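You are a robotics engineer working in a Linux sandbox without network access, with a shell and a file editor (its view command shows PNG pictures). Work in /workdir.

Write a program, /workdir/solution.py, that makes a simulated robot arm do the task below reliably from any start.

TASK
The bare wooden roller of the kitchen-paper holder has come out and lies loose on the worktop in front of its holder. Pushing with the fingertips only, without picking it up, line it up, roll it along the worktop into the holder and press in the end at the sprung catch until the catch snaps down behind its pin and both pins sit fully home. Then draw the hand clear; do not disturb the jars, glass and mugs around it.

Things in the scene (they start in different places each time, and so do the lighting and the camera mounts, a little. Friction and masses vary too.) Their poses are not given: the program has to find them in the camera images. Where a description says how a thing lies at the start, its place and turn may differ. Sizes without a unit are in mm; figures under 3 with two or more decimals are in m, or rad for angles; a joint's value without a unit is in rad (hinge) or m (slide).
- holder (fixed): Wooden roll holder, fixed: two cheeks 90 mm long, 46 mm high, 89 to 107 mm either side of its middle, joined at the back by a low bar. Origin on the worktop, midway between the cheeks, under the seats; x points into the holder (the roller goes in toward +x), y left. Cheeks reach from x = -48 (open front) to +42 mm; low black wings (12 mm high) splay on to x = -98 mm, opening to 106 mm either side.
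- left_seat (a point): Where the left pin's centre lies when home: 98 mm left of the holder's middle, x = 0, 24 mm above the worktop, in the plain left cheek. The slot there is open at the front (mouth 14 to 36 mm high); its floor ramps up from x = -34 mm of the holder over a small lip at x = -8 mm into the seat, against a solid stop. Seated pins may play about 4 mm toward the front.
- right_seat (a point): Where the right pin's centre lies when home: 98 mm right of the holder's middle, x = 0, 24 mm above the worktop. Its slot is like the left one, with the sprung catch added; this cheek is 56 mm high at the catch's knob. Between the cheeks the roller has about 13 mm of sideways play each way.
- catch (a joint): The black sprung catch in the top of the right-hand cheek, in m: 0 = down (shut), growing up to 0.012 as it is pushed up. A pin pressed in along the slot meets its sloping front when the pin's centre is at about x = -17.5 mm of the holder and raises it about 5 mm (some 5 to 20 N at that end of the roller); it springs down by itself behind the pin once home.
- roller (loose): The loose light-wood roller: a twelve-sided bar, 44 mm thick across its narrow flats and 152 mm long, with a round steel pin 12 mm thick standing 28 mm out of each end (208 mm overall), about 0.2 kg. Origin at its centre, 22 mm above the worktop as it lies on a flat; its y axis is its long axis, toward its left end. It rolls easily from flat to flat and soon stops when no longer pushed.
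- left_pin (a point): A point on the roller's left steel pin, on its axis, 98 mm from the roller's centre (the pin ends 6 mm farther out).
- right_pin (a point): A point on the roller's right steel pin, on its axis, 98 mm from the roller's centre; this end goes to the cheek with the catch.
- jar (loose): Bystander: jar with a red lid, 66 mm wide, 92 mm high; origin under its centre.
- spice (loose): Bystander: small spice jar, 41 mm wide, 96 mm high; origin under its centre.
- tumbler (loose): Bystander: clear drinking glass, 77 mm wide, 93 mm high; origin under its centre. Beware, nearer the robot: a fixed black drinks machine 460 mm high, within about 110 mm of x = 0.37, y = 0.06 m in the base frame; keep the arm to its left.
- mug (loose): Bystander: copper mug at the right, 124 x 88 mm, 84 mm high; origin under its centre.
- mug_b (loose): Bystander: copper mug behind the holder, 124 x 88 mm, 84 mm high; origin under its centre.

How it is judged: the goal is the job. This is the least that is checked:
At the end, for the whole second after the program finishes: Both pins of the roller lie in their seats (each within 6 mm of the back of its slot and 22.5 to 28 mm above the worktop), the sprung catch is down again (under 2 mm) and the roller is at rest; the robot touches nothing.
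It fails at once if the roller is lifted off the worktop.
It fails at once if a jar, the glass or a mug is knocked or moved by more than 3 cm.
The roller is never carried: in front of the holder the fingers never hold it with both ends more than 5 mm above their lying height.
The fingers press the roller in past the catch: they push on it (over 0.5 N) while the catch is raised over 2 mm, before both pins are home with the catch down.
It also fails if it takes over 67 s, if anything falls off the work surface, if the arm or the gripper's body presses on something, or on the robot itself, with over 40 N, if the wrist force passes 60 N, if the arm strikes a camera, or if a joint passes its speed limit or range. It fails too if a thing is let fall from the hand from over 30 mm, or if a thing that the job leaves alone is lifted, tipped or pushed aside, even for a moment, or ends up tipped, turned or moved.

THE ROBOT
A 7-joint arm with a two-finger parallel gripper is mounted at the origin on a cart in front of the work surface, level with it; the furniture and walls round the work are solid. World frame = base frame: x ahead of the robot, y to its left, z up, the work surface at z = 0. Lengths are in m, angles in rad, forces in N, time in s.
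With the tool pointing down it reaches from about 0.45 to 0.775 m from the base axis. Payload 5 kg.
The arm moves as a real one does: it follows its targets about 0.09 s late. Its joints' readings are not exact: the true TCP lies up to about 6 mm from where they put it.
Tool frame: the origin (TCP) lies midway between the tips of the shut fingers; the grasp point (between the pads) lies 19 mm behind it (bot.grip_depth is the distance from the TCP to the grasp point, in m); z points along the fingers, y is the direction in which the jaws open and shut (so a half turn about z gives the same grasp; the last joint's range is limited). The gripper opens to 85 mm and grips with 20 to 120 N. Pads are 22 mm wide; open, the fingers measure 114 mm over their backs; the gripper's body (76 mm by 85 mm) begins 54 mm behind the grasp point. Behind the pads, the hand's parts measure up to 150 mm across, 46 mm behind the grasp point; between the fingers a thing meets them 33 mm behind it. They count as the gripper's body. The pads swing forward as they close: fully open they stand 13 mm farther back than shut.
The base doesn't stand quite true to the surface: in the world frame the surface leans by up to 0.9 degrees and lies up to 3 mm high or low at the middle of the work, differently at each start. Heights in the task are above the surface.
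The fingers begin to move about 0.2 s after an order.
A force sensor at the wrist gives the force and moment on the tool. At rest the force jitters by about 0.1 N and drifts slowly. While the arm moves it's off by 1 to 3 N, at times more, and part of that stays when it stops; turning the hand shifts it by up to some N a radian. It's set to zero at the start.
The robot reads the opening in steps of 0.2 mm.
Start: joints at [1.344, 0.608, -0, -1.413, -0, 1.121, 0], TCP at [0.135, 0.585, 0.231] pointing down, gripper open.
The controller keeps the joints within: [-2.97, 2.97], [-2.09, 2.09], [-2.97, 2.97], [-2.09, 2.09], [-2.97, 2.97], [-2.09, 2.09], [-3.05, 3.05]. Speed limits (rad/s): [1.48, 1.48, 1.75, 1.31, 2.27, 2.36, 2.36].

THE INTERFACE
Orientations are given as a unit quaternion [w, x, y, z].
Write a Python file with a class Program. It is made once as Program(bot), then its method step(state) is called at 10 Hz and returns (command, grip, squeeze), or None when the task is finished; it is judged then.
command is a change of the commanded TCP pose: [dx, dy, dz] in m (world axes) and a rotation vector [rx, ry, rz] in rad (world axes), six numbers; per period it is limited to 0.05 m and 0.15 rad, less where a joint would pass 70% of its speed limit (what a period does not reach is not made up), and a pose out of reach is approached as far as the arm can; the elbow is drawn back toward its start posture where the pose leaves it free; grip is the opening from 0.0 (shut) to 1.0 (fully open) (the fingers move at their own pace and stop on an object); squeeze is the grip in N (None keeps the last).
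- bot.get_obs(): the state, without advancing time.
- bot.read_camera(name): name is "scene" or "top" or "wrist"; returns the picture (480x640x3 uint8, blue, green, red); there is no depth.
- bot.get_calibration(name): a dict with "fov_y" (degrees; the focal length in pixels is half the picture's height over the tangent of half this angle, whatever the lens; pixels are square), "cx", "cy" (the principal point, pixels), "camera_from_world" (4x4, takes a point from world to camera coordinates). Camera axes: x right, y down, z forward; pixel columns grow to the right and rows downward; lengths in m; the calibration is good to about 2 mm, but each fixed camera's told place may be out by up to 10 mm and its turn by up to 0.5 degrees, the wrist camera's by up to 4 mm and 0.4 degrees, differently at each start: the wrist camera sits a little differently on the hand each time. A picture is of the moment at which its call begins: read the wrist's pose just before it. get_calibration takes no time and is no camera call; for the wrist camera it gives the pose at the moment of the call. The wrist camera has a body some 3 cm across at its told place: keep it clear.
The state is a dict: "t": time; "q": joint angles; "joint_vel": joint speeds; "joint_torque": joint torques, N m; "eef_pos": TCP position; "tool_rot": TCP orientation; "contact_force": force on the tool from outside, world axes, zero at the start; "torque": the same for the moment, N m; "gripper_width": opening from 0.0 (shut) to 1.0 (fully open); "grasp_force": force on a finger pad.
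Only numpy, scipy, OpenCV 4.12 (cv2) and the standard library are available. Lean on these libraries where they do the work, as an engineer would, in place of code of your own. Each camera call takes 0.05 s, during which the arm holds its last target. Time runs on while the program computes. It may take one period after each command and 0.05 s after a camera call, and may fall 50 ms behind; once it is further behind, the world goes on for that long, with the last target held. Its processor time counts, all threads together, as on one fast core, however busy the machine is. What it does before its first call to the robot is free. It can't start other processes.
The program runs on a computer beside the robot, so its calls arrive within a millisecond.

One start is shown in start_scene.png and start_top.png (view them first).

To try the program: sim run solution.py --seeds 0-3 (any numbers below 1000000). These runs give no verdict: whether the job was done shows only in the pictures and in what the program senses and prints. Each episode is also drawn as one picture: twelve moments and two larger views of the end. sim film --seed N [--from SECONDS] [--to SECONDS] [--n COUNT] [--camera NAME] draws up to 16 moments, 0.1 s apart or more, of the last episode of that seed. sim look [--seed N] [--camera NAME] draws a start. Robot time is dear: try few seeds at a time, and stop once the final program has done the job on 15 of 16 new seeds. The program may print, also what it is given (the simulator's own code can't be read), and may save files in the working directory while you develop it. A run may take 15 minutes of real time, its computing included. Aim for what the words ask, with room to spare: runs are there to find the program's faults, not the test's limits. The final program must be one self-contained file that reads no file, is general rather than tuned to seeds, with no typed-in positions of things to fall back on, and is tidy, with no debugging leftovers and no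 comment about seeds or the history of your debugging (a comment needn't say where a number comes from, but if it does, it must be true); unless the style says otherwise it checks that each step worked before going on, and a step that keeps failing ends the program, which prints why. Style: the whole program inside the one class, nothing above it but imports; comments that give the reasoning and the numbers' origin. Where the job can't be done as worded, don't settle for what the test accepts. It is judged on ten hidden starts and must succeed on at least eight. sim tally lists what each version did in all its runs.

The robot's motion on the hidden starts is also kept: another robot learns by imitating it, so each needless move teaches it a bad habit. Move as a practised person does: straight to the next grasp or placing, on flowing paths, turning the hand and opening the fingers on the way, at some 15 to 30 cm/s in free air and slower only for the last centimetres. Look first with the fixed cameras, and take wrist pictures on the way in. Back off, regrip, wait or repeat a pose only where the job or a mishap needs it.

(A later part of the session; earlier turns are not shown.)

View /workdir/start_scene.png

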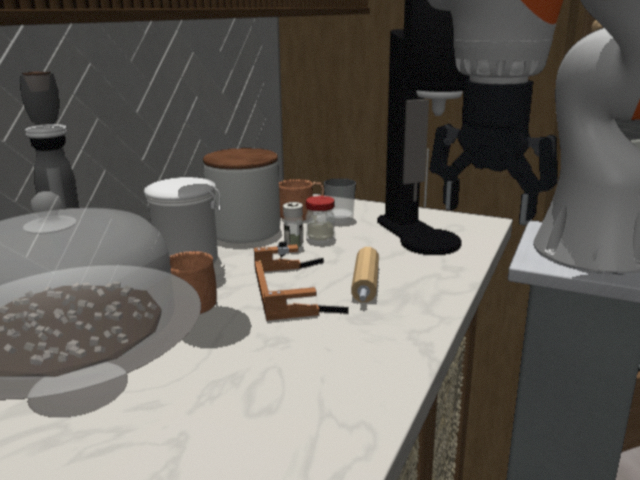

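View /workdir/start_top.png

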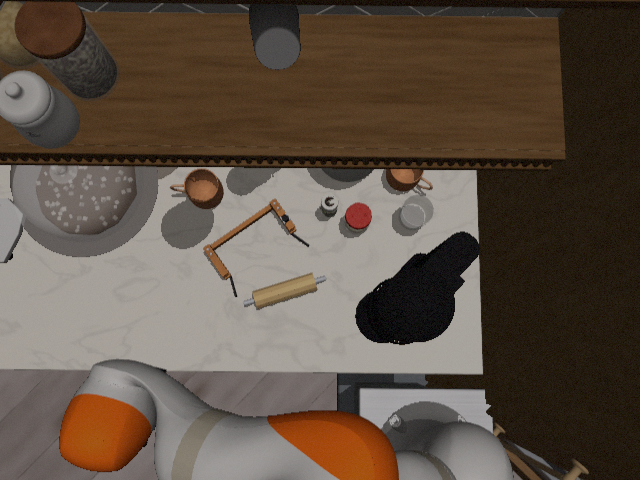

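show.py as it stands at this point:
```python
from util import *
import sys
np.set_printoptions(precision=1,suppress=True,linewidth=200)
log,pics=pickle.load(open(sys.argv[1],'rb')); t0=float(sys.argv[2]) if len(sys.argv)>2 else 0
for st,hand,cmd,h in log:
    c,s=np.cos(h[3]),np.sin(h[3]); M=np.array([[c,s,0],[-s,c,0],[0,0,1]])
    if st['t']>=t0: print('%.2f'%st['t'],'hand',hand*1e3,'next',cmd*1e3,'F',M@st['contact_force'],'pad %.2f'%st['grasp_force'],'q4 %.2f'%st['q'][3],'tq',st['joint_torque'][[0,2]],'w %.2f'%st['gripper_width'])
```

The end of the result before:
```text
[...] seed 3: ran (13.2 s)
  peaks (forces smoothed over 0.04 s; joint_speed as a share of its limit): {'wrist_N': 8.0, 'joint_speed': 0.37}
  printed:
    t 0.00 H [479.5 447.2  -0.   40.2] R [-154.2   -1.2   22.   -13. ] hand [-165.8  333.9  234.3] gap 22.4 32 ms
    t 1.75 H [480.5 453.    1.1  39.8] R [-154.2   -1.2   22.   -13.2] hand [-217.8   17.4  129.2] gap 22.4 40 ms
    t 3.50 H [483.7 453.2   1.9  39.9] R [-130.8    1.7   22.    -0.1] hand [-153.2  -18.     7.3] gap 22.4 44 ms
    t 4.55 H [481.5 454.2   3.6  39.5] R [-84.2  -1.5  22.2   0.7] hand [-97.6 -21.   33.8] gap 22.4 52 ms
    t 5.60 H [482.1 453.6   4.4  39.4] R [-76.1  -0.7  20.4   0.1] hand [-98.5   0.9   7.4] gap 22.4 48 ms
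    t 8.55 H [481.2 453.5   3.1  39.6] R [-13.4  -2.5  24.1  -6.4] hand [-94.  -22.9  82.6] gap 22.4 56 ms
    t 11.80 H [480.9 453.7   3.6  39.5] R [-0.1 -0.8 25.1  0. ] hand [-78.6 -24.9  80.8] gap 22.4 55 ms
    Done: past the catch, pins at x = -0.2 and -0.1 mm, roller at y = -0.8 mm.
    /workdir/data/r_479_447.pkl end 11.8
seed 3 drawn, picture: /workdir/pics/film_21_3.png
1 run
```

```bash
cd /workdir; sed -n 1,305p solution.py; python3 -m pyflakes solution.py 2>/dev/null; awk 'length>115' solution.py
```

```text
import itertools

import cv2
import numpy as np
from scipy.interpolate import CubicHermiteSpline
from scipy.optimize import least_squares
from scipy.spatial.transform import Rotation


class Program:
    """Lines the roller up, rolls it into its holder and presses it past the catch.

    The hand points down and faces into the holder with its fingers part open, so that the
    narrow sides of the two fingertips form a pusher parallel to the seats. The point that
    is steered, the "edge", lies midway between the fingertips' leading corners, at the
    height of the lower one.

    Poses are [x, y, z, yaw]: the holder's in the world, the roller's in the holder's
    frame. Paths are planned in the holder's frame too. Units are m, rad, s and N.
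    """

    DT = 0.1

    # The roller, from the task's sizes. Its outline is drawn as a cylinder whose radius is
    # the mean of the twelve-sided bar's: 22 mm to a flat, 22.8 mm to a corner.
    RADIUS = 0.0224
    HALF_LENGTH = 0.076
    PIN_Y = 0.098
    LYING_Z = 0.022
    SEATED_Z = 0.024

    # 51 mm open: wide enough to square the roller, narrow enough for the two tips to stay
    # nearly level when the hand is tipped sideways.
    OPENING = 0.6
    # The edge in the tool frame: half the 22 mm pad ahead. The pads swing on an arc, 13 mm
    # back when fully open and about 3 mm at this opening.
    EDGE = np.array([0.011, 0.0, -0.003])
    # Outer corner of a fingertip: half the opening plus a pad about 7 mm thick.
    FINGER_Y = 0.0325

    # The wrist lies 0.3 m behind the edge. It is kept 0.45 m or more from the base, where
    # the elbow nears its limit, and at a bearing of 41 degrees or more: the forearm meets
    # the drinks machine at about 37 degrees, and 4 degrees are some 25 mm there.
    WRIST_TO_EDGE = 0.3
    MIN_REACH = 0.45
    MIN_BEARING = np.radians(41)

    # Edge height for lining up: low, to leave pad for the rolling stroke, yet clear of the
    # worktop with the wrist camera's 4 mm of doubt.
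    LOW_Z = 0.008
    # Edge height for pressing: both tips below the roller's axis, so that they push level.
    PRESS_Z = 0.010
    # A roller some 12 mm to the left slips its pin past the side of the catch, so aim just
    # right of the middle and keep well inside the 13 mm of play.
    AIM_Y = -0.001
    MAX_OFFSET = 0.008
    # The stroke takes the hand 60 mm on, and the catch stops the roller at x = -17.5 mm:
    # from farther in than this the fingers would ride over it.
    LAST_STROKE_X = -0.078
    # Seated pins may play 4 mm toward the front; 1 mm more is allowed for the camera.
    HOME_X = -0.005

    # The roller slides with under 1 N and the moving sensor is off by some 3 N.
    BUMP_FORCE = 15.0
    # The catch takes up to 20 N at the pin, so 26 N at a finger 45 mm inboard of it.
    MAX_PRESS_FORCE = 34.0
    TRIES = 3

    class Failed(Exception):
        """A step did not work; the message says why."""

    def __init__(self, bot):
        cv2.setNumThreads(1)
        self.holder_parts, self.roller_part = self.build_models()
        self.bot = bot
        self.state = bot.get_obs()
        # Commands are changes, so the commanded pose is kept here.
        self.tcp = np.array(self.state["eef_pos"])
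        self.rot = Rotation.from_quat(self.state["tool_rot"], scalar_first=True)
        self.edge = self.tcp + self.edge_offset(self.rot)
        self.attitude = np.array([self.rot.as_euler("ZYX")[0], 0, 0])
        self.velocity = np.zeros(3)
        self.holder = self.roller = None
        # Distance from the edge to the axis of a roller it touches; measured while pushing.
        self.gap = self.RADIUS
        self.job = self.run()

    def step(self, state):
        self.state = state
        return next(self.job, None)

    # ------------------------------------------------------------------ the job

    def run(self):
        """The whole job, as a generator that yields one command per period."""
        try:
            self.find_from_above()
            yield from self.approach()
            yield from self.roll_in()
            yield from self.seat()
        except self.Failed as why:
            print("Stopped:", why)
            if self.roller is not None and self.hand()[2] < 0.05:
                yield from self.withdraw()

    def approach(self):
        """Swing in from the left, above everything, and look again on the way down."""
        above = self.contact_point() + [-0.025, 0.025, 0.11]
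        # At a mean of 0.21 m/s the curve peaks below 0.3 m/s.
        seconds = np.linalg.norm(self.to_world(above) - self.edge) / 0.21
        yield from self.glide(above, [0, -0.13, -0.17], seconds)

        # The top camera may put things 25 mm off, but it is right about how the roller lies
        # to the holder. So shift both to where the wrist camera finds the roller, then refine.
        wood, camera = self.see_wood("wrist")
        found = self.search(wood, camera, [self.roller_part], [self.holder[3] + self.roller[3]], "roller")
        self.holder[:2] += found[:2] - self.to_world(self.roller[:3])[:2]
        self.fit(wood, camera, [0.01, 0.01, 0.005, 0.015], [0.001, 0.001, 0.001, 0.01], (20, 6, 3))
        yield from self.glide(self.contact_point() - [0.004, 0, 0], [0.06, 0, 0], 0.9)

    def roll_in(self):
        """Line up and roll; again from wherever the roller stops, if that is well short."""
        for _ in range(self.TRIES):
            yield from self.line_up()
            if self.roller[0] < self.LAST_STROKE_X:
                yield from self.roll()
            if self.roller[0] >= self.LAST_STROKE_X:
                return
            yield from self.drop_behind(self.contact_point())
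        raise self.Failed("the roller keeps stopping short of the holder")

    def line_up(self):
        """Square and centre the roller with a short level push.

        Pushed level, the roller slides: the pads grip it better than the worktop does. The
        finger that meets it first swings it round until the other one touches,
        and a slanting push takes it sideways with the fingers.
        """
        for _ in range(self.TRIES):
            start = self.contact_point()
            _, y, _, skew = self.roller
            arm = self.FINGER_Y + abs(self.hand_shift())
            # Pushed at a distance `arm` from its middle, the roller was seen to turn about a
            # point (66 mm)^2 / arm on the other side of it.
            squaring = (arm + 0.066 ** 2 / arm) * abs(np.tan(skew))
            # The turn itself takes the middle sideways; the push makes up the rest, at a slant
            # of at most 1 in 3, which is within the pads' friction.
            swing = self.RADIUS * np.sin(skew) + np.sign(skew) * arm * (1 / np.cos(skew) - 1)
            sideways = self.AIM_Y - (y - swing)
            now = self.to_holder(self.edge)
            # 11 mm more cover the arm's lag (5 mm at this speed) and the camera's error.
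            end = [max(start[0], now[0]) + max(squaring, 3 * abs(sideways)) + 0.011, now[1] + sideways, start[2]]
            yield from self.glide(end, [0.06, 0, 0], (end[0] - now[0]) / 0.06)

            self.look([self.hand()[0] + self.gap, self.AIM_Y, self.LYING_Z, 0], doubt=0.01)
            gap = self.roller[0] - self.hand()[0]
            # 0.03 rad of skew drifts the roller 3 mm over the 0.1 m that it has to roll. The
            # gap is the radius, give or take the camera's error and the hand's lean.
            if abs(self.roller[3]) < 0.03 and gap < self.RADIUS + 0.009:
                self.gap = gap
                if abs(self.roller[1] - self.AIM_Y) < 0.004:
                    return
        raise self.Failed("the roller will not line up with the holder")

    def roll(self):
        """Set the roller rolling with one stroke up its back, and see how far it has run.

        The back of a rolling bar rises as fast as the bar advances, so the pads do the same
        until their tips pass its axis; from there the tips follow the cycloid of the spot
        they touch. Sent off at these speeds (m/s), the roller runs on into the slots.
        """
        start = self.to_holder(self.edge)
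        straight = self.LYING_Z - start[2]
        for rolled in np.cumsum([0.125, 0.175]) * self.DT:
            turn = max(rolled - straight, 0) / self.RADIUS
            tip = start + [rolled + self.RADIUS * (1 - np.cos(turn)), 0,
                           min(rolled, straight) + self.RADIUS * np.sin(turn)]
            yield self.command(self.to_world(tip))
        # Follow through, slowing, while the roller draws ahead.
        yield from self.glide(tip + [0.028, 0, 0.003], [0.03, 0, -0.03], 0.4)
        # It may still be rolling: this is the least it will have covered.
        self.look([self.hand()[0] + 0.035, self.roller[1], self.LYING_Z, 0], doubt=0.03)

    def drop_behind(self, contact):
        """Come down just short of a contact point, never onto the roller's shoulder."""
        goal = contact - [0.004, 0, 0]
        now = self.to_holder(self.edge)
        if goal[0] < now[0] - 0.003:
            yield from self.glide([goal[0], now[1], now[2]], [0, 0, -0.03], 0.3)
        seconds = max(np.linalg.norm(self.to_world(goal) - self.edge) / 0.1, 0.4)
        yield from self.glide(goal, [0.04, 0, 0], seconds)

    def seat(self):
        """Press the roller home, draw clear and check both pins."""
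        catch_felt = False
        for _ in range(self.TRIES):
            if abs(self.roller[1]) > self.MAX_OFFSET:
                raise self.Failed("the roller lies too far to one side for both seats and the catch")
            # Shifted 22 mm to the right, one finger presses in the catch's end while the other,
            # still left of the middle, holds the far pin to its stop.
            yield from self.drop_behind(np.array([self.contact_point()[0], self.roller[1] - 0.022, self.PRESS_Z]))
            catch_felt |= yield from self.press()
            yield from self.withdraw()
            self.look([-0.003, self.roller[1], self.SEATED_Z, 0], doubt=0.01)
            # With its pin home, the catch has nothing to rest on and is down.
            pins = self.place([[0, self.PIN_Y, 0], [0, -self.PIN_Y, 0]], self.roller)[:, 0]
            if pins.min() > self.HOME_X:
                if not catch_felt:
                    raise self.Failed("the pins are home, but the catch was not felt on the way")
                print(f"Done: past the catch, pins at x = {pins[0] * 1000:.1f} and {pins[1] * 1000:.1f} mm,"
                      f" roller at y = {self.roller[1] * 1000:.1f} mm.")
                return
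        raise self.Failed("the pins will not go home")

    def press(self):
        """Push until the stops are felt. Returns whether the catch was felt before them.

        The catch can push back harder than is needed to feel the stops, so the two are told
        apart by place: the catch stops resisting about 4 mm before home.
        """
        zero = np.array(self.state["contact_force"])
        inward = self.place([1, 0, 0], [0, 0, 0, self.holder[3]])
        target = self.to_holder(self.edge)
        catch_felt = False
        while True:
            force = (zero - self.state["contact_force"]) @ inward
            x = self.hand()[0] + self.gap
            catch_felt |= -0.02 < x < -0.005 and force > 2.5
            if force > self.MAX_PRESS_FORCE or (x > -0.002 and force > 8) or x > 0.008:
                return catch_felt
            # Slow from 6 cm/s to 2 cm/s for the catch (met at x = -17.5 mm). Against the stops
            # the force climbs about 8 N per mm, so slow further near them and under load.
            speed = np.interp(x, [-0.035, -0.02, -0.008, -0.004], [0.06, 0.02, 0.02, 0.01])
            target[0] += min(speed, np.interp(force, [10, 30], [0.06, 0.005])) * self.DT
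            yield self.command(self.to_world(target))

    def withdraw(self):
        """Back off the roller, then up; low enough for the wrist to stay under the shelf."""
        start = self.to_holder(self.edge)
        self.velocity = np.zeros(3)
        yield from self.glide(start + [-0.022, 0, 0.006], [-0.11, 0, 0.07], 0.3, guarded=False)
        yield from self.glide([start[0] - 0.06, start[1], 0.085], [0, 0, 0], 0.6, guarded=False)

    def hand_shift(self):
        """How far the hand stands toward the roller's trailing end, to turn it sooner.

        At most 18 mm, so that the other finger still lands beyond the roller's middle.
        """
        return np.clip(0.12 * self.roller[3], -0.018, 0.018)

    def contact_point(self):
        """Where the edge is when the first finger meets the roller's back."""
        x, y, z, skew = self.roller
        arm = self.FINGER_Y + abs(self.hand_shift())
        return np.array([x - self.gap / np.cos(skew) - arm * abs(np.tan(skew)),
                         y - self.RADIUS * np.sin(skew) + self.hand_shift(),
                         z - self.LYING_Z + self.LOW_Z])

    # ------------------------------------------------------------------- motion

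    @staticmethod
    def place(points, pose):
        """Turn points by a pose's yaw and move them to its position."""
        c, s = np.cos(pose[3]), np.sin(pose[3])
        return np.asarray(points) @ np.array([[c, s, 0], [-s, c, 0], [0, 0, 1]]) + pose[:3]

    def to_world(self, point):
        return self.place(point, self.holder)

    def to_holder(self, point):
        return self.place(point - self.holder[:3], [0, 0, 0, -self.holder[3]])

    def edge_offset(self, rot):
        """From the TCP to the edge, in world axes."""
        return rot.apply(self.EDGE) - [0, 0, abs(rot.apply([0, self.FINGER_Y, 0])[2])]

    def hand(self):
        """The measured edge, in the holder's frame."""
        rot = Rotation.from_quat(self.state["tool_rot"], scalar_first=True)
        return self.to_holder(self.state["eef_pos"] + self.edge_offset(rot))

    def attitude_at(self, edge):
        """Heading, forward lean and leftward tip of the hand; upright wherever the arm allows."""
        # Upright, the wrist stands over the middle of the pads.
        wrist = edge[:2] - self.place([self.EDGE[0], 0, 0], [0, 0, 0, self.holder[3]])[:2]
        reach, bearing = np.hypot(*wrist), np.arctan2(wrist[1], wrist[0])
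        lacking = np.array([self.MIN_REACH - reach, reach * (self.MIN_BEARING - bearing)])
        return np.r_[self.holder[3], np.arcsin(np.clip(lacking / self.WRIST_TO_EDGE, 0, 0.3))]

    def command(self, edge):
        """The command that takes the edge to a world point, at the present attitude."""
        heading, lean, tip = self.attitude
        rot = Rotation.from_euler("ZYX", [heading, lean, np.pi - tip])
        tcp = edge - self.edge_offset(rot)
        change = np.r_[tcp - self.tcp, (rot * self.rot.inv()).as_rotvec()]
        self.velocity = (edge - self.edge) / self.DT
        self.edge, self.tcp, self.rot = edge, tcp, rot
        return change, self.OPENING, None

    def glide(self, goal, velocity, seconds, guarded=True):
        """Curve on from the present motion to pass a goal at a velocity, turning on the way."""
        steps = max(round(seconds / self.DT), 2)
        goal = self.to_world(goal)
        velocity = self.to_world(velocity) - self.holder[:3]
        path = CubicHermiteSpline([0, steps * self.DT],
```

```bash
cd /workdir; python3 - <<'E'
s=open('solution.py').read()
a='''        finger that meets it first swings it round until the other one touches,
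        and a slanting push takes it sideways with the fingers.'''
assert a in s
s=s.replace(a,'''        finger that meets it first swings it round until the other one touches, and a
        slanting push takes it sideways with the fingers.''')
open('solution.py','w').write(s)
E
sim run solution.py --seeds 100-107
```

```text
seed 100: ran (8.45 s)
  peaks (forces smoothed over 0.04 s; joint_speed as a share of its limit): {'wrist_N': 11.97, 'joint_speed': 0.49}
  printed:
    Done: past the catch, pins at x = 0.1 and 0.1 mm, roller at y = -2.6 mm.
seed 101: ran (8.85 s)
  peaks (forces smoothed over 0.04 s; joint_speed as a share of its limit): {'wrist_N': 16.03, 'joint_speed': 0.51}
  printed:
    Done: past the catch, pins at x = 0.3 and 0.2 mm, roller at y = -3.6 mm.
seed 102: ran (8.35 s)
  peaks (forces smoothed over 0.04 s; joint_speed as a share of its limit): {'wrist_N': 14.57, 'joint_speed': 0.47}
  printed:
    Done: past the catch, pins at x = 0.1 and 0.3 mm, roller at y = -0.8 mm.
seed 103: ran (8.45 s)
  peaks (forces smoothed over 0.04 s; joint_speed as a share of its limit): {'wrist_N': 10.51, 'joint_speed': 0.46}
  printed:
    Done: past the catch, pins at x = -0.0 and -0.0 mm, roller at y = -6.5 mm.
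seed 104: ran (8.45 s)
  peaks (forces smoothed over 0.04 s; joint_speed as a share of its limit): {'wrist_N': 10.84, 'joint_speed': 0.51}
  printed:
    Done: past the catch, pins at x = -0.1 and 0.3 mm, roller at y = -0.9 mm.
seed 105: ran (8.35 s)
  peaks (forces smoothed over 0.04 s; joint_speed as a share of its limit): {'wrist_N': 10.21, 'joint_speed': 0.46}
  printed:
    Done: past the catch, pins at x = 0.2 and 0.5 mm, roller at y = -1.8 mm.
seed 106: ran (8.45 s)
  peaks (forces smoothed over 0.04 s; joint_speed as a share of its limit): {'wrist_N': 14.43, 'joint_speed': 0.54}
  printed:
    Done: past the catch, pins at x = -0.4 and -0.0 mm, roller at y = -5.3 mm.
seed 107: ran (8.95 s)
  peaks (forces smoothed over 0.04 s; joint_speed as a share of its limit): {'wrist_N': 15.58, 'joint_speed': 0.48}
  printed:
    Done: past the catch, pins at x = 0.2 and 0.4 mm, roller at y = -9.8 mm.
seed 100 drawn, picture: /workdir/pics/film_29_100.png
seed 101 drawn, picture: /workdir/pics/film_29_101.png
seed 102 drawn, picture: /workdir/pics/film_29_102.png
seed 103 drawn, picture: /workdir/pics/film_29_103.png
seed 104 drawn, picture: /workdir/pics/film_29_104.png
seed 105 drawn, picture: /workdir/pics/film_29_105.png
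seed 106 drawn, picture: /workdir/pics/film_29_106.png
seed 107 drawn, picture: /workdir/pics/film_29_107.png
8 run
```

```bash
cd /workdir; cat solution.py devtail.py > dev.py; sim run dev.py --seeds 107; python3 show.py $(ls -t data/r_*|head -1) 2.5 | cut -c1-110; sim run dev.py --seeds 103;  sim film --seed 107 --from 3.4 --to 6.8 --n 16 --camera wrist
```

```text
seed 107: ran (9.0 s)
  peaks (forces smoothed over 0.04 s; joint_speed as a share of its limit): {'wrist_N': 15.58, 'joint_speed': 0.48}
  printed:
    t 0.00 H [484.9 390.1  -0.   42. ] R [-139.7   -8.5   22.    18.2] hand [-120.6  385.1  234.3] gap 22.4 32 ms
    t 1.85 H [484.4 397.2   1.9  42.1] R [-139.7   -8.5   22.1   18.2] hand [-208.3   33.7  128.4] gap 22.4 31 ms
    t 3.90 H [487.1 398.5   3.2  41.7] R [-103.3   -3.3   21.     0.7] hand [-125.3   19.3    6.8] gap 22.4 40 ms
    t 4.55 H [486.7 398.2   1.3  41.6] R [-23.7  -1.6  23.9   0.5] hand [-59.   19.6  44. ] gap 22.0 44 ms
    t 7.60 H [486.2 398.2   2.5  41.6] R [ 0.3 -9.8 25.8  0.1] hand [-77.1 -24.1  80.1] gap 22.0 44 ms
    Done: past the catch, pins at x = 0.2 and 0.4 mm, roller at y = -9.8 mm.
    /workdir/data/r_484_390.pkl end 7.6
seed 107 drawn, picture: /workdir/pics/film_30_107.png
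1 run
2.50 hand [-201.    -1.8   33.8] next [-194.4    0.5   15.8] F [-0.1  0.1 -0.1] pad 0.00 q4 -2.00 tq [ 0.6 -2.
2.60 hand [-197.5   -0.7   22.9] next [-189.5    1.9   10.1] F [ 0.1 -0.1 -0.9] pad 0.00 q4 -2.00 tq [ 1.6 -4.
2.70 hand [-193.3    0.8   14.8] next [-183.9    2.6    8.1] F [-0.1  0.5  0.3] pad 0.00 q4 -2.00 tq [-1.6 -3.
2.80 hand [-188.3    2.1   10. ] next [-177.9    3.     8.1] F [ 0.3  0.3 -0.8] pad 0.00 q4 -1.99 tq [-1.3 -4.
2.90 hand [-182.6    2.7    8.3] next [-171.9    4.     8.1] F [ 0.4 -0.4 -0.3] pad 0.00 q4 -1.97 tq [-3.  -2.
3.00 hand [-176.5    3.3    8.1] next [-165.8    5.7    8.1] F [ 0.7 -0.3  0.2] pad 0.38 q4 -1.96 tq [-0.2 -3.
3.10 hand [-170.5    4.5    8.1] next [-159.8    7.7    8.1] F [-0.  -0.3 -0.1] pad 0.16 q4 -1.94 tq [-0.7 -3.
3.20 hand [-164.5    6.2    8.1] next [-153.8    9.9    8.1] F [0.2 0.1 0.3] pad 0.15 q4 -1.93 tq [-1.6 -2.5] 
3.30 hand [-158.4    8.3    8.1] next [-147.7   12.3    8.1] F [-0.1  0.2 -0.3] pad 0.15 q4 -1.92 tq [-0.6 -2.
3.40 hand [-152.4   10.5    8.1] next [-141.7   14.5    8.1] F [-0.   0.2 -0.1] pad 0.14 q4 -1.91 tq [ 0.3 -3.
3.50 hand [-146.4   12.8    8.1] next [-135.7   16.5    8.1] F [-0.3 -0.2 -0.8] pad 0.13 q4 -1.90 tq [-0.7 -2.
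3.60 hand [-140.4   15.     8.1] next [-129.6   18.2    8.1] F [ 0.1 -0.5  0.5] pad 0.41 q4 -1.88 tq [ 0.2 -2.
3.70 hand [-134.4   16.9    8.1] next [-123.6   19.3    8.1] F [-0.3 -0.1  0.4] pad 0.31 q4 -1.87 tq [ 0.4 -2.
3.80 hand [-128.3   18.3    8.1] next [-117.6   19.7    8.1] F [0.  0.1 1.2] pad 0.32 q4 -1.86 tq [ 0.6 -2.3] 
3.90 hand [-125.3   19.3    6.8] next [-108.1   19.7   19.3] F [-0.2  0.2  0.8] pad 0.29 q4 -1.84 tq [ 0.8 -2.
4.05 hand [-117.1   19.8   10.6] next [-85.9  19.7  35.7] F [-2.3 -0.2 -1.5] pad 0.33 q4 -1.82 tq [ 0.3 -3. ] 
4.15 hand [-102.2   19.8   23.2] next [-69.6  19.7  46. ] F [-1.1  1.  -1.5] pad 0.10 q4 -1.78 tq [-0.  -2.3] 
4.25 hand [-82.3  19.7  37.5] next [-62.3  19.7  47. ] F [2.6 0.  1.2] pad 0.00 q4 -1.72 tq [-0.7 -1.7] w 0.60
4.35 hand [-68.3  19.8  45.5] next [-59.8  19.7  43. ] F [1.1 0.2 1.4] pad 0.00 q4 -1.67 tq [-0.8 -1.7] w 0.60
4.45 hand [-61.9  19.7  45.7] next [-57.9  19.7  38.7] F [1.3 0.  1. ] pad 0.00 q4 -1.65 tq [-0.3 -1.9] w 0.60
4.55 hand [-59.   19.6  44. ] next [-55.4  15.1  35.6] F [ 0.4 -0.2 -0.5] pad 0.00 q4 -1.64 tq [ 0.  -2.1] w 0
4.70 hand [-56.9  18.2  39.1] next [-54.6   4.4  27.7] F [ 0.5 -0.1 -0.1] pad 0.00 q4 -1.64 tq [ 2.4 -3.7] w 0
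4.80 hand [-55.3  12.   33.5] next [-54.1  -8.4  19.4] F [ 0.3 -0.2  0.7] pad 0.00 q4 -1.63 tq [ 4.2 -5.2] w 0
4.90 hand [-54.5   1.1  25.6] next [-52.9 -19.1  12.7] F [0.4 0.2 0.6] pad 0.00 q4 -1.63 tq [ 2.2 -4.5] w 0.60
5.00 hand [-53.8 -10.7  17.8] next [-50.  -23.6  10. ] F [-0.  -0.3  0.2] pad 0.00 q4 -1.62 tq [-0.5 -3.5] w 0
5.10 hand [-52.2 -19.5  12.3] next [-45.3 -23.6  10. ] F [ 0.1 -0.1  0.2] pad 0.00 q4 -1.61 tq [-3.6 -2.1] w 0
5.20 hand [-48.9 -23.   10.2] next [-41.5 -23.6  10. ] F [-0.3 -0.   0.2] pad 0.33 q4 -1.60 tq [-3.1 -2.8] w 0
5.30 hand [-44.6 -23.5  10. ] next [-38.8 -23.6  10. ] F [-1.2  0.1  0.7] pad 0.55 q4 -1.59 tq [-0.1 -4.1] w 0
5.40 hand [-41.  -23.6  10. ] next [-36.8 -23.6  10. ] F [ 0.  -0.4  0.2] pad 0.53 q4 -1.58 tq [ 0.  -4.5] w 0
5.50 hand [-38.5 -23.6   9.9] next [-34.8 -23.6  10. ] F [-2.9  1.2  0.9] pad 1.60 q4 -1.57 tq [-0.2 -4.9] w 0
5.60 hand [-36.7 -23.5   9.9] next [-32.8 -23.6  10. ] F [-2.9  1.6 -0. ] pad 1.55 q4 -1.56 tq [-0.9 -5.5] w 0
5.70 hand [-34.6 -23.6   9.9] next [-30.8 -23.6  10. ] F [-5.9 -0.5  1.4] pad 3.26 q4 -1.55 tq [ 0.3 -4.2] w 0
5.80 hand [-33.  -23.7   9.8] next [-28.8 -23.6  10. ] F [-7.2 -1.2  0.5] pad 3.62 q4 -1.55 tq [ 1.  -3.6] w 0
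5.90 hand [-31.  -23.7   9.8] next [-26.8 -23.6  10. ] F [-5.4 -0.8  0.4] pad 2.91 q4 -1.54 tq [ 0.9 -3.5] w 0
6.00 hand [-28.8 -23.7   9.8] next [-25.1 -23.6  10. ] F [-3.6 -0.9  0.8] pad 1.95 q4 -1.53 tq [ 0.7 -3.6] w 0
6.10 hand [-26.6 -23.7   9.9] next [-23.9 -23.6  10. ] F [0.6 0.  0.2] pad 0.00 q4 -1.52 tq [ 0.2 -4. ] w 0.60
6.20 hand [-24.9 -23.6  10. ] next [-22.9 -23.6  10. ] F [ 0.3 -0.4 -0.3] pad 0.00 q4 -1.52 tq [-0.  -4.2] w 0
6.30 hand [-23.7 -23.6  10. ] next [-21.9 -23.6  10. ] F [-0.5  0.2 -0.1] pad 0.00 q4 -1.52 tq [-0.  -4.1] w 0
6.40 hand [-22.7 -23.6  10. ] next [-20.9 -23.6  10. ] F [-0.4  0.1  0. ] pad 0.00 q4 -1.51 tq [-0. -4.] w 0.6
6.50 hand [-21.7 -23.6  10. ] next [-19.9 -23.6  10. ] F [-0.2  0.1 -0.3] pad 0.23 q4 -1.51 tq [-0. -4.] w 0.6
6.60 hand [-21.2 -23.6   9.9] next [-18.9 -23.6  10. ] F [-7.   0.5  1.4] pad 3.73 q4 -1.50 tq [ 0.1 -4.2] w 0
6.70 hand [-20.9 -23.6   9.6] next [-22.2 -23.6  10. ] F [-14.8   1.5   3.2] pad 7.65 q4 -1.50 tq [ 0.  -4.3] 
6.80 hand [-21.3 -23.6   9.6] next [-30.3 -23.6  11.3] F [-5.7  0.7  0.8] pad 3.19 q4 -1.50 tq [ 0.3 -4.3] w 0
6.90 hand [-24.6 -23.6  10.4] next [-40.9 -23.6  16. ] F [ 1.5 -0.7  0. ] pad 0.00 q4 -1.52 tq [ 0.1 -4.3] w 0
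7.00 hand [-33.1 -23.6  12.7] next [-51.4 -23.6  26. ] F [ 0.4  0.1 -0.5] pad 0.00 q4 -1.55 tq [ 0.4 -4.1] w 0
7.10 hand [-43.5 -23.6  18.7] next [-60.6 -23.6  40.1] F [ 1.2  0.6 -1.1] pad 0.00 q4 -1.59 tq [ 0.2 -4. ] w 0
7.20 hand [-53.5 -23.6  29.6] next [-68.2 -23.6  55.8] F [ 0.5  0.6 -1.3] pad 0.00 q4 -1.62 tq [ 0.1 -3.9] w 0
7.30 hand [-62.2 -23.6  43.9] next [-74.  -23.6  70.2] F [0.4 0.1 0. ] pad 0.00 q4 -1.65 tq [-0.  -3.6] w 0.60
7.40 hand [-69.3 -23.6  59.1] next [-77.6 -23.6  80.9] F [-0.3 -0.  -0.2] pad 0.00 q4 -1.68 tq [-0.1 -3.3] w 0
7.50 hand [-74.5 -23.6  72.4] next [-78.9 -23.6  85. ] F [ 0.2 -0.5  0.7] pad 0.00 q4 -1.69 tq [-0.2 -3.1] w 0
7.60 hand [-77.1 -24.1  80.1] next [-78.5 -24.   83.8] F [ 0.2 -0.2  1.2] pad 0.00 q4 -1.70 tq [-0.2 -2.9] w 0
seed 103: ran (8.5 s)
  peaks (forces smoothed over 0.04 s; joint_speed as a share of its limit): {'wrist_N': 10.51, 'joint_speed': 0.46}
  printed:
    t 0.00 H [484.9 416.3  -0.   43.6] R [-129.1   -8.1   22.     6.2] hand [-128.3  369.3  234.3] gap 22.4 24 ms
    t 1.75 H [484.9 392.1  -0.5  43. ] R [-130.3   -7.9   22.5    6.1] hand [-164.7   55.1  130.8] gap 22.4 48 ms
    t 3.40 H [485.7 392.7   2.   42.7] R [-103.5   -3.9   20.5    0.2] hand [-123.9   11.     6. ] gap 22.4 52 ms
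    t 4.05 H [484.9 392.7   0.5  42.9] R [-28.1  -4.1  24.1  -0.6] hand [-57.9  11.3  42.9] gap 20.4 44 ms
    t 7.10 H [484.5 392.8   1.3  42.9] R [-0.  -6.5 25.7 -0. ] hand [-76.2 -26.4  80.6] gap 20.4 36 ms
    Done: past the catch, pins at x = -0.0 and -0.0 mm, roller at y = -6.5 mm.
    /workdir/data/r_484_416.pkl end 7.1
seed 103 drawn, picture: /workdir/pics/film_31_103.png
1 run
picture: /workdir/pics/part_3_107.png
```

View /workdir/pics/part_3_107.png

```bash
cd /workdir; sim film --seed 107 --from 4.5 --to 6.0 --n 16 --camera wrist; python3 show.py data/r_484_416.pkl 3.9 | cut -c1-100 | head -22
```

View /workdir/pics/part_4_107.png

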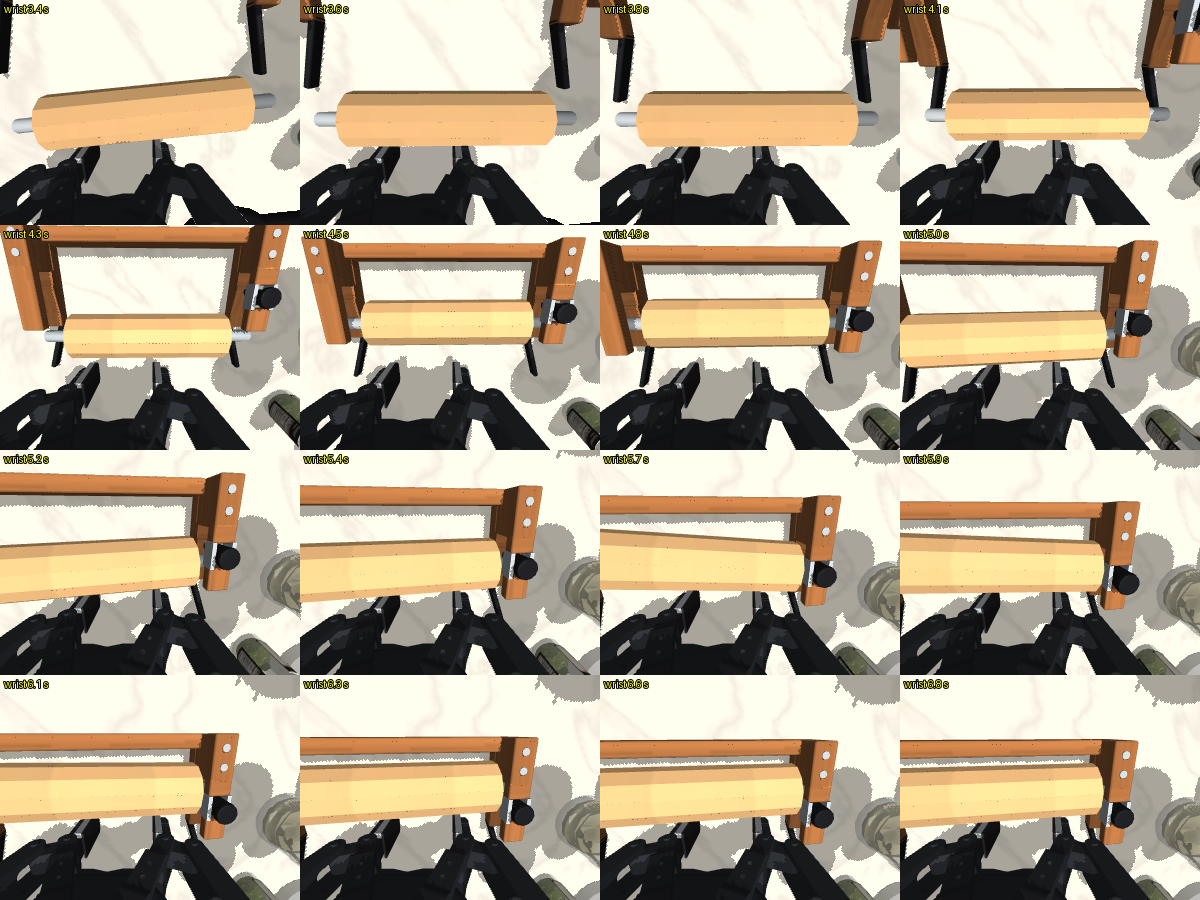

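```text
picture: /workdir/pics/part_4_107.png
3.95 hand [-61.1  11.6  45.1] next [-56.9  11.6  38.1] F [ 0.4 -0.8  0.5] pad 0.00 q4 -1.67 tq [-0.1
4.05 hand [-57.9  11.3  42.9] next [-54.7   7.4  34.6] F [-0.6 -0.1 -0.7] pad 0.00 q4 -1.66 tq [ 0.6
4.20 hand [-55.8  10.   38.1] next [-54.9  -1.9  27. ] F [-0.6  0.   0.6] pad 0.00 q4 -1.65 tq [ 2.4
4.30 hand [-54.8   4.6  32.6] next [-55.5 -12.9  19. ] F [-0.1  0.5  0.1] pad 0.00 q4 -1.65 tq [ 4. 
4.40 hand [-55.1  -4.7  25. ] next [-55.3 -22.2  12.6] F [-0.4 -0.5  0.2] pad 0.00 q4 -1.65 tq [ 2.3
4.50 hand [-55.5 -14.9  17.5] next [-52.9 -26.1  10. ] F [-0.1 -0.8 -0.8] pad 0.00 q4 -1.64 tq [-0.2
4.60 hand [-54.7 -22.5  12.3] next [-47.1 -26.1  10. ] F [-0.6 -0.3 -0.4] pad 0.00 q4 -1.64 tq [-3. 
4.70 hand [-51.3 -25.6  10.2] next [-42.1 -26.1  10. ] F [-0.6 -0.7 -0.8] pad 0.00 q4 -1.63 tq [-2.2
4.80 hand [-46. -26.  10.] next [-38.6 -26.1  10. ] F [-0.3 -0.2  0.1] pad 0.00 q4 -1.61 tq [-0.1 -4
4.90 hand [-41.5 -26.1  10. ] next [-36.4 -26.1  10. ] F [-0.5 -0.4 -0.4] pad 0.21 q4 -1.60 tq [ 0.4
5.00 hand [-38.3 -26.1  10. ] next [-34.4 -26.1  10. ] F [-0.8  0.  -0.1] pad 0.34 q4 -1.58 tq [ 0.3
5.10 hand [-36.1 -26.    9.9] next [-32.4 -26.1  10. ] F [-3.5  0.8  0.3] pad 1.29 q4 -1.58 tq [-0.2
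5.20 hand [-34.  -26.    9.9] next [-30.4 -26.1  10. ] F [-0.5 -0.6  0.3] pad 0.52 q4 -1.57 tq [ 0.2
5.30 hand [-32.5 -26.1   9.8] next [-28.4 -26.1  10. ] F [-6.  -0.7  0.6] pad 3.08 q4 -1.56 tq [ 1. 
5.40 hand [-30.5 -26.2   9.8] next [-26.4 -26.1  10. ] F [-5.9 -0.2  0.2] pad 2.73 q4 -1.56 tq [ 1. 
5.50 hand [-28.4 -26.2   9.8] next [-24.4 -26.1  10. ] F [-4.4 -0.7  0.1] pad 2.07 q4 -1.55 tq [ 0.9
5.60 hand [-26.2 -26.1   9.9] next [-22.9 -26.1  10. ] F [-1.4 -0.9 -0.3] pad 0.59 q4 -1.54 tq [ 0.6
5.70 hand [-24.1 -26.1  10. ] next [-21.9 -26.1  10. ] F [-0.2  0.2  0.1] pad 0.00 q4 -1.54 tq [ 0.2
5.80 hand [-22.7 -26.1  10. ] next [-20.9 -26.1  10. ] F [-0.5 -0.1 -0.1] pad 0.00 q4 -1.53 tq [ 0.2
5.90 hand [-21.7 -26.1  10. ] next [-19.9 -26.1  10. ] F [-0.7  0.1  0.1] pad 0.00 q4 -1.53 tq [ 0.2
6.00 hand [-20.7 -26.1  10. ] next [-18.9 -26.1  10. ] F [ 0.1 -0.3 -0.3] pad 0.00 q4 -1.52 tq [ 0.2
6.10 hand [-19.8 -26.1  10. ] next [-17.9 -26.1  10. ] F [-3.7 -0.   0.2] pad 1.79 q4 -1.52 tq [ 0.2
```

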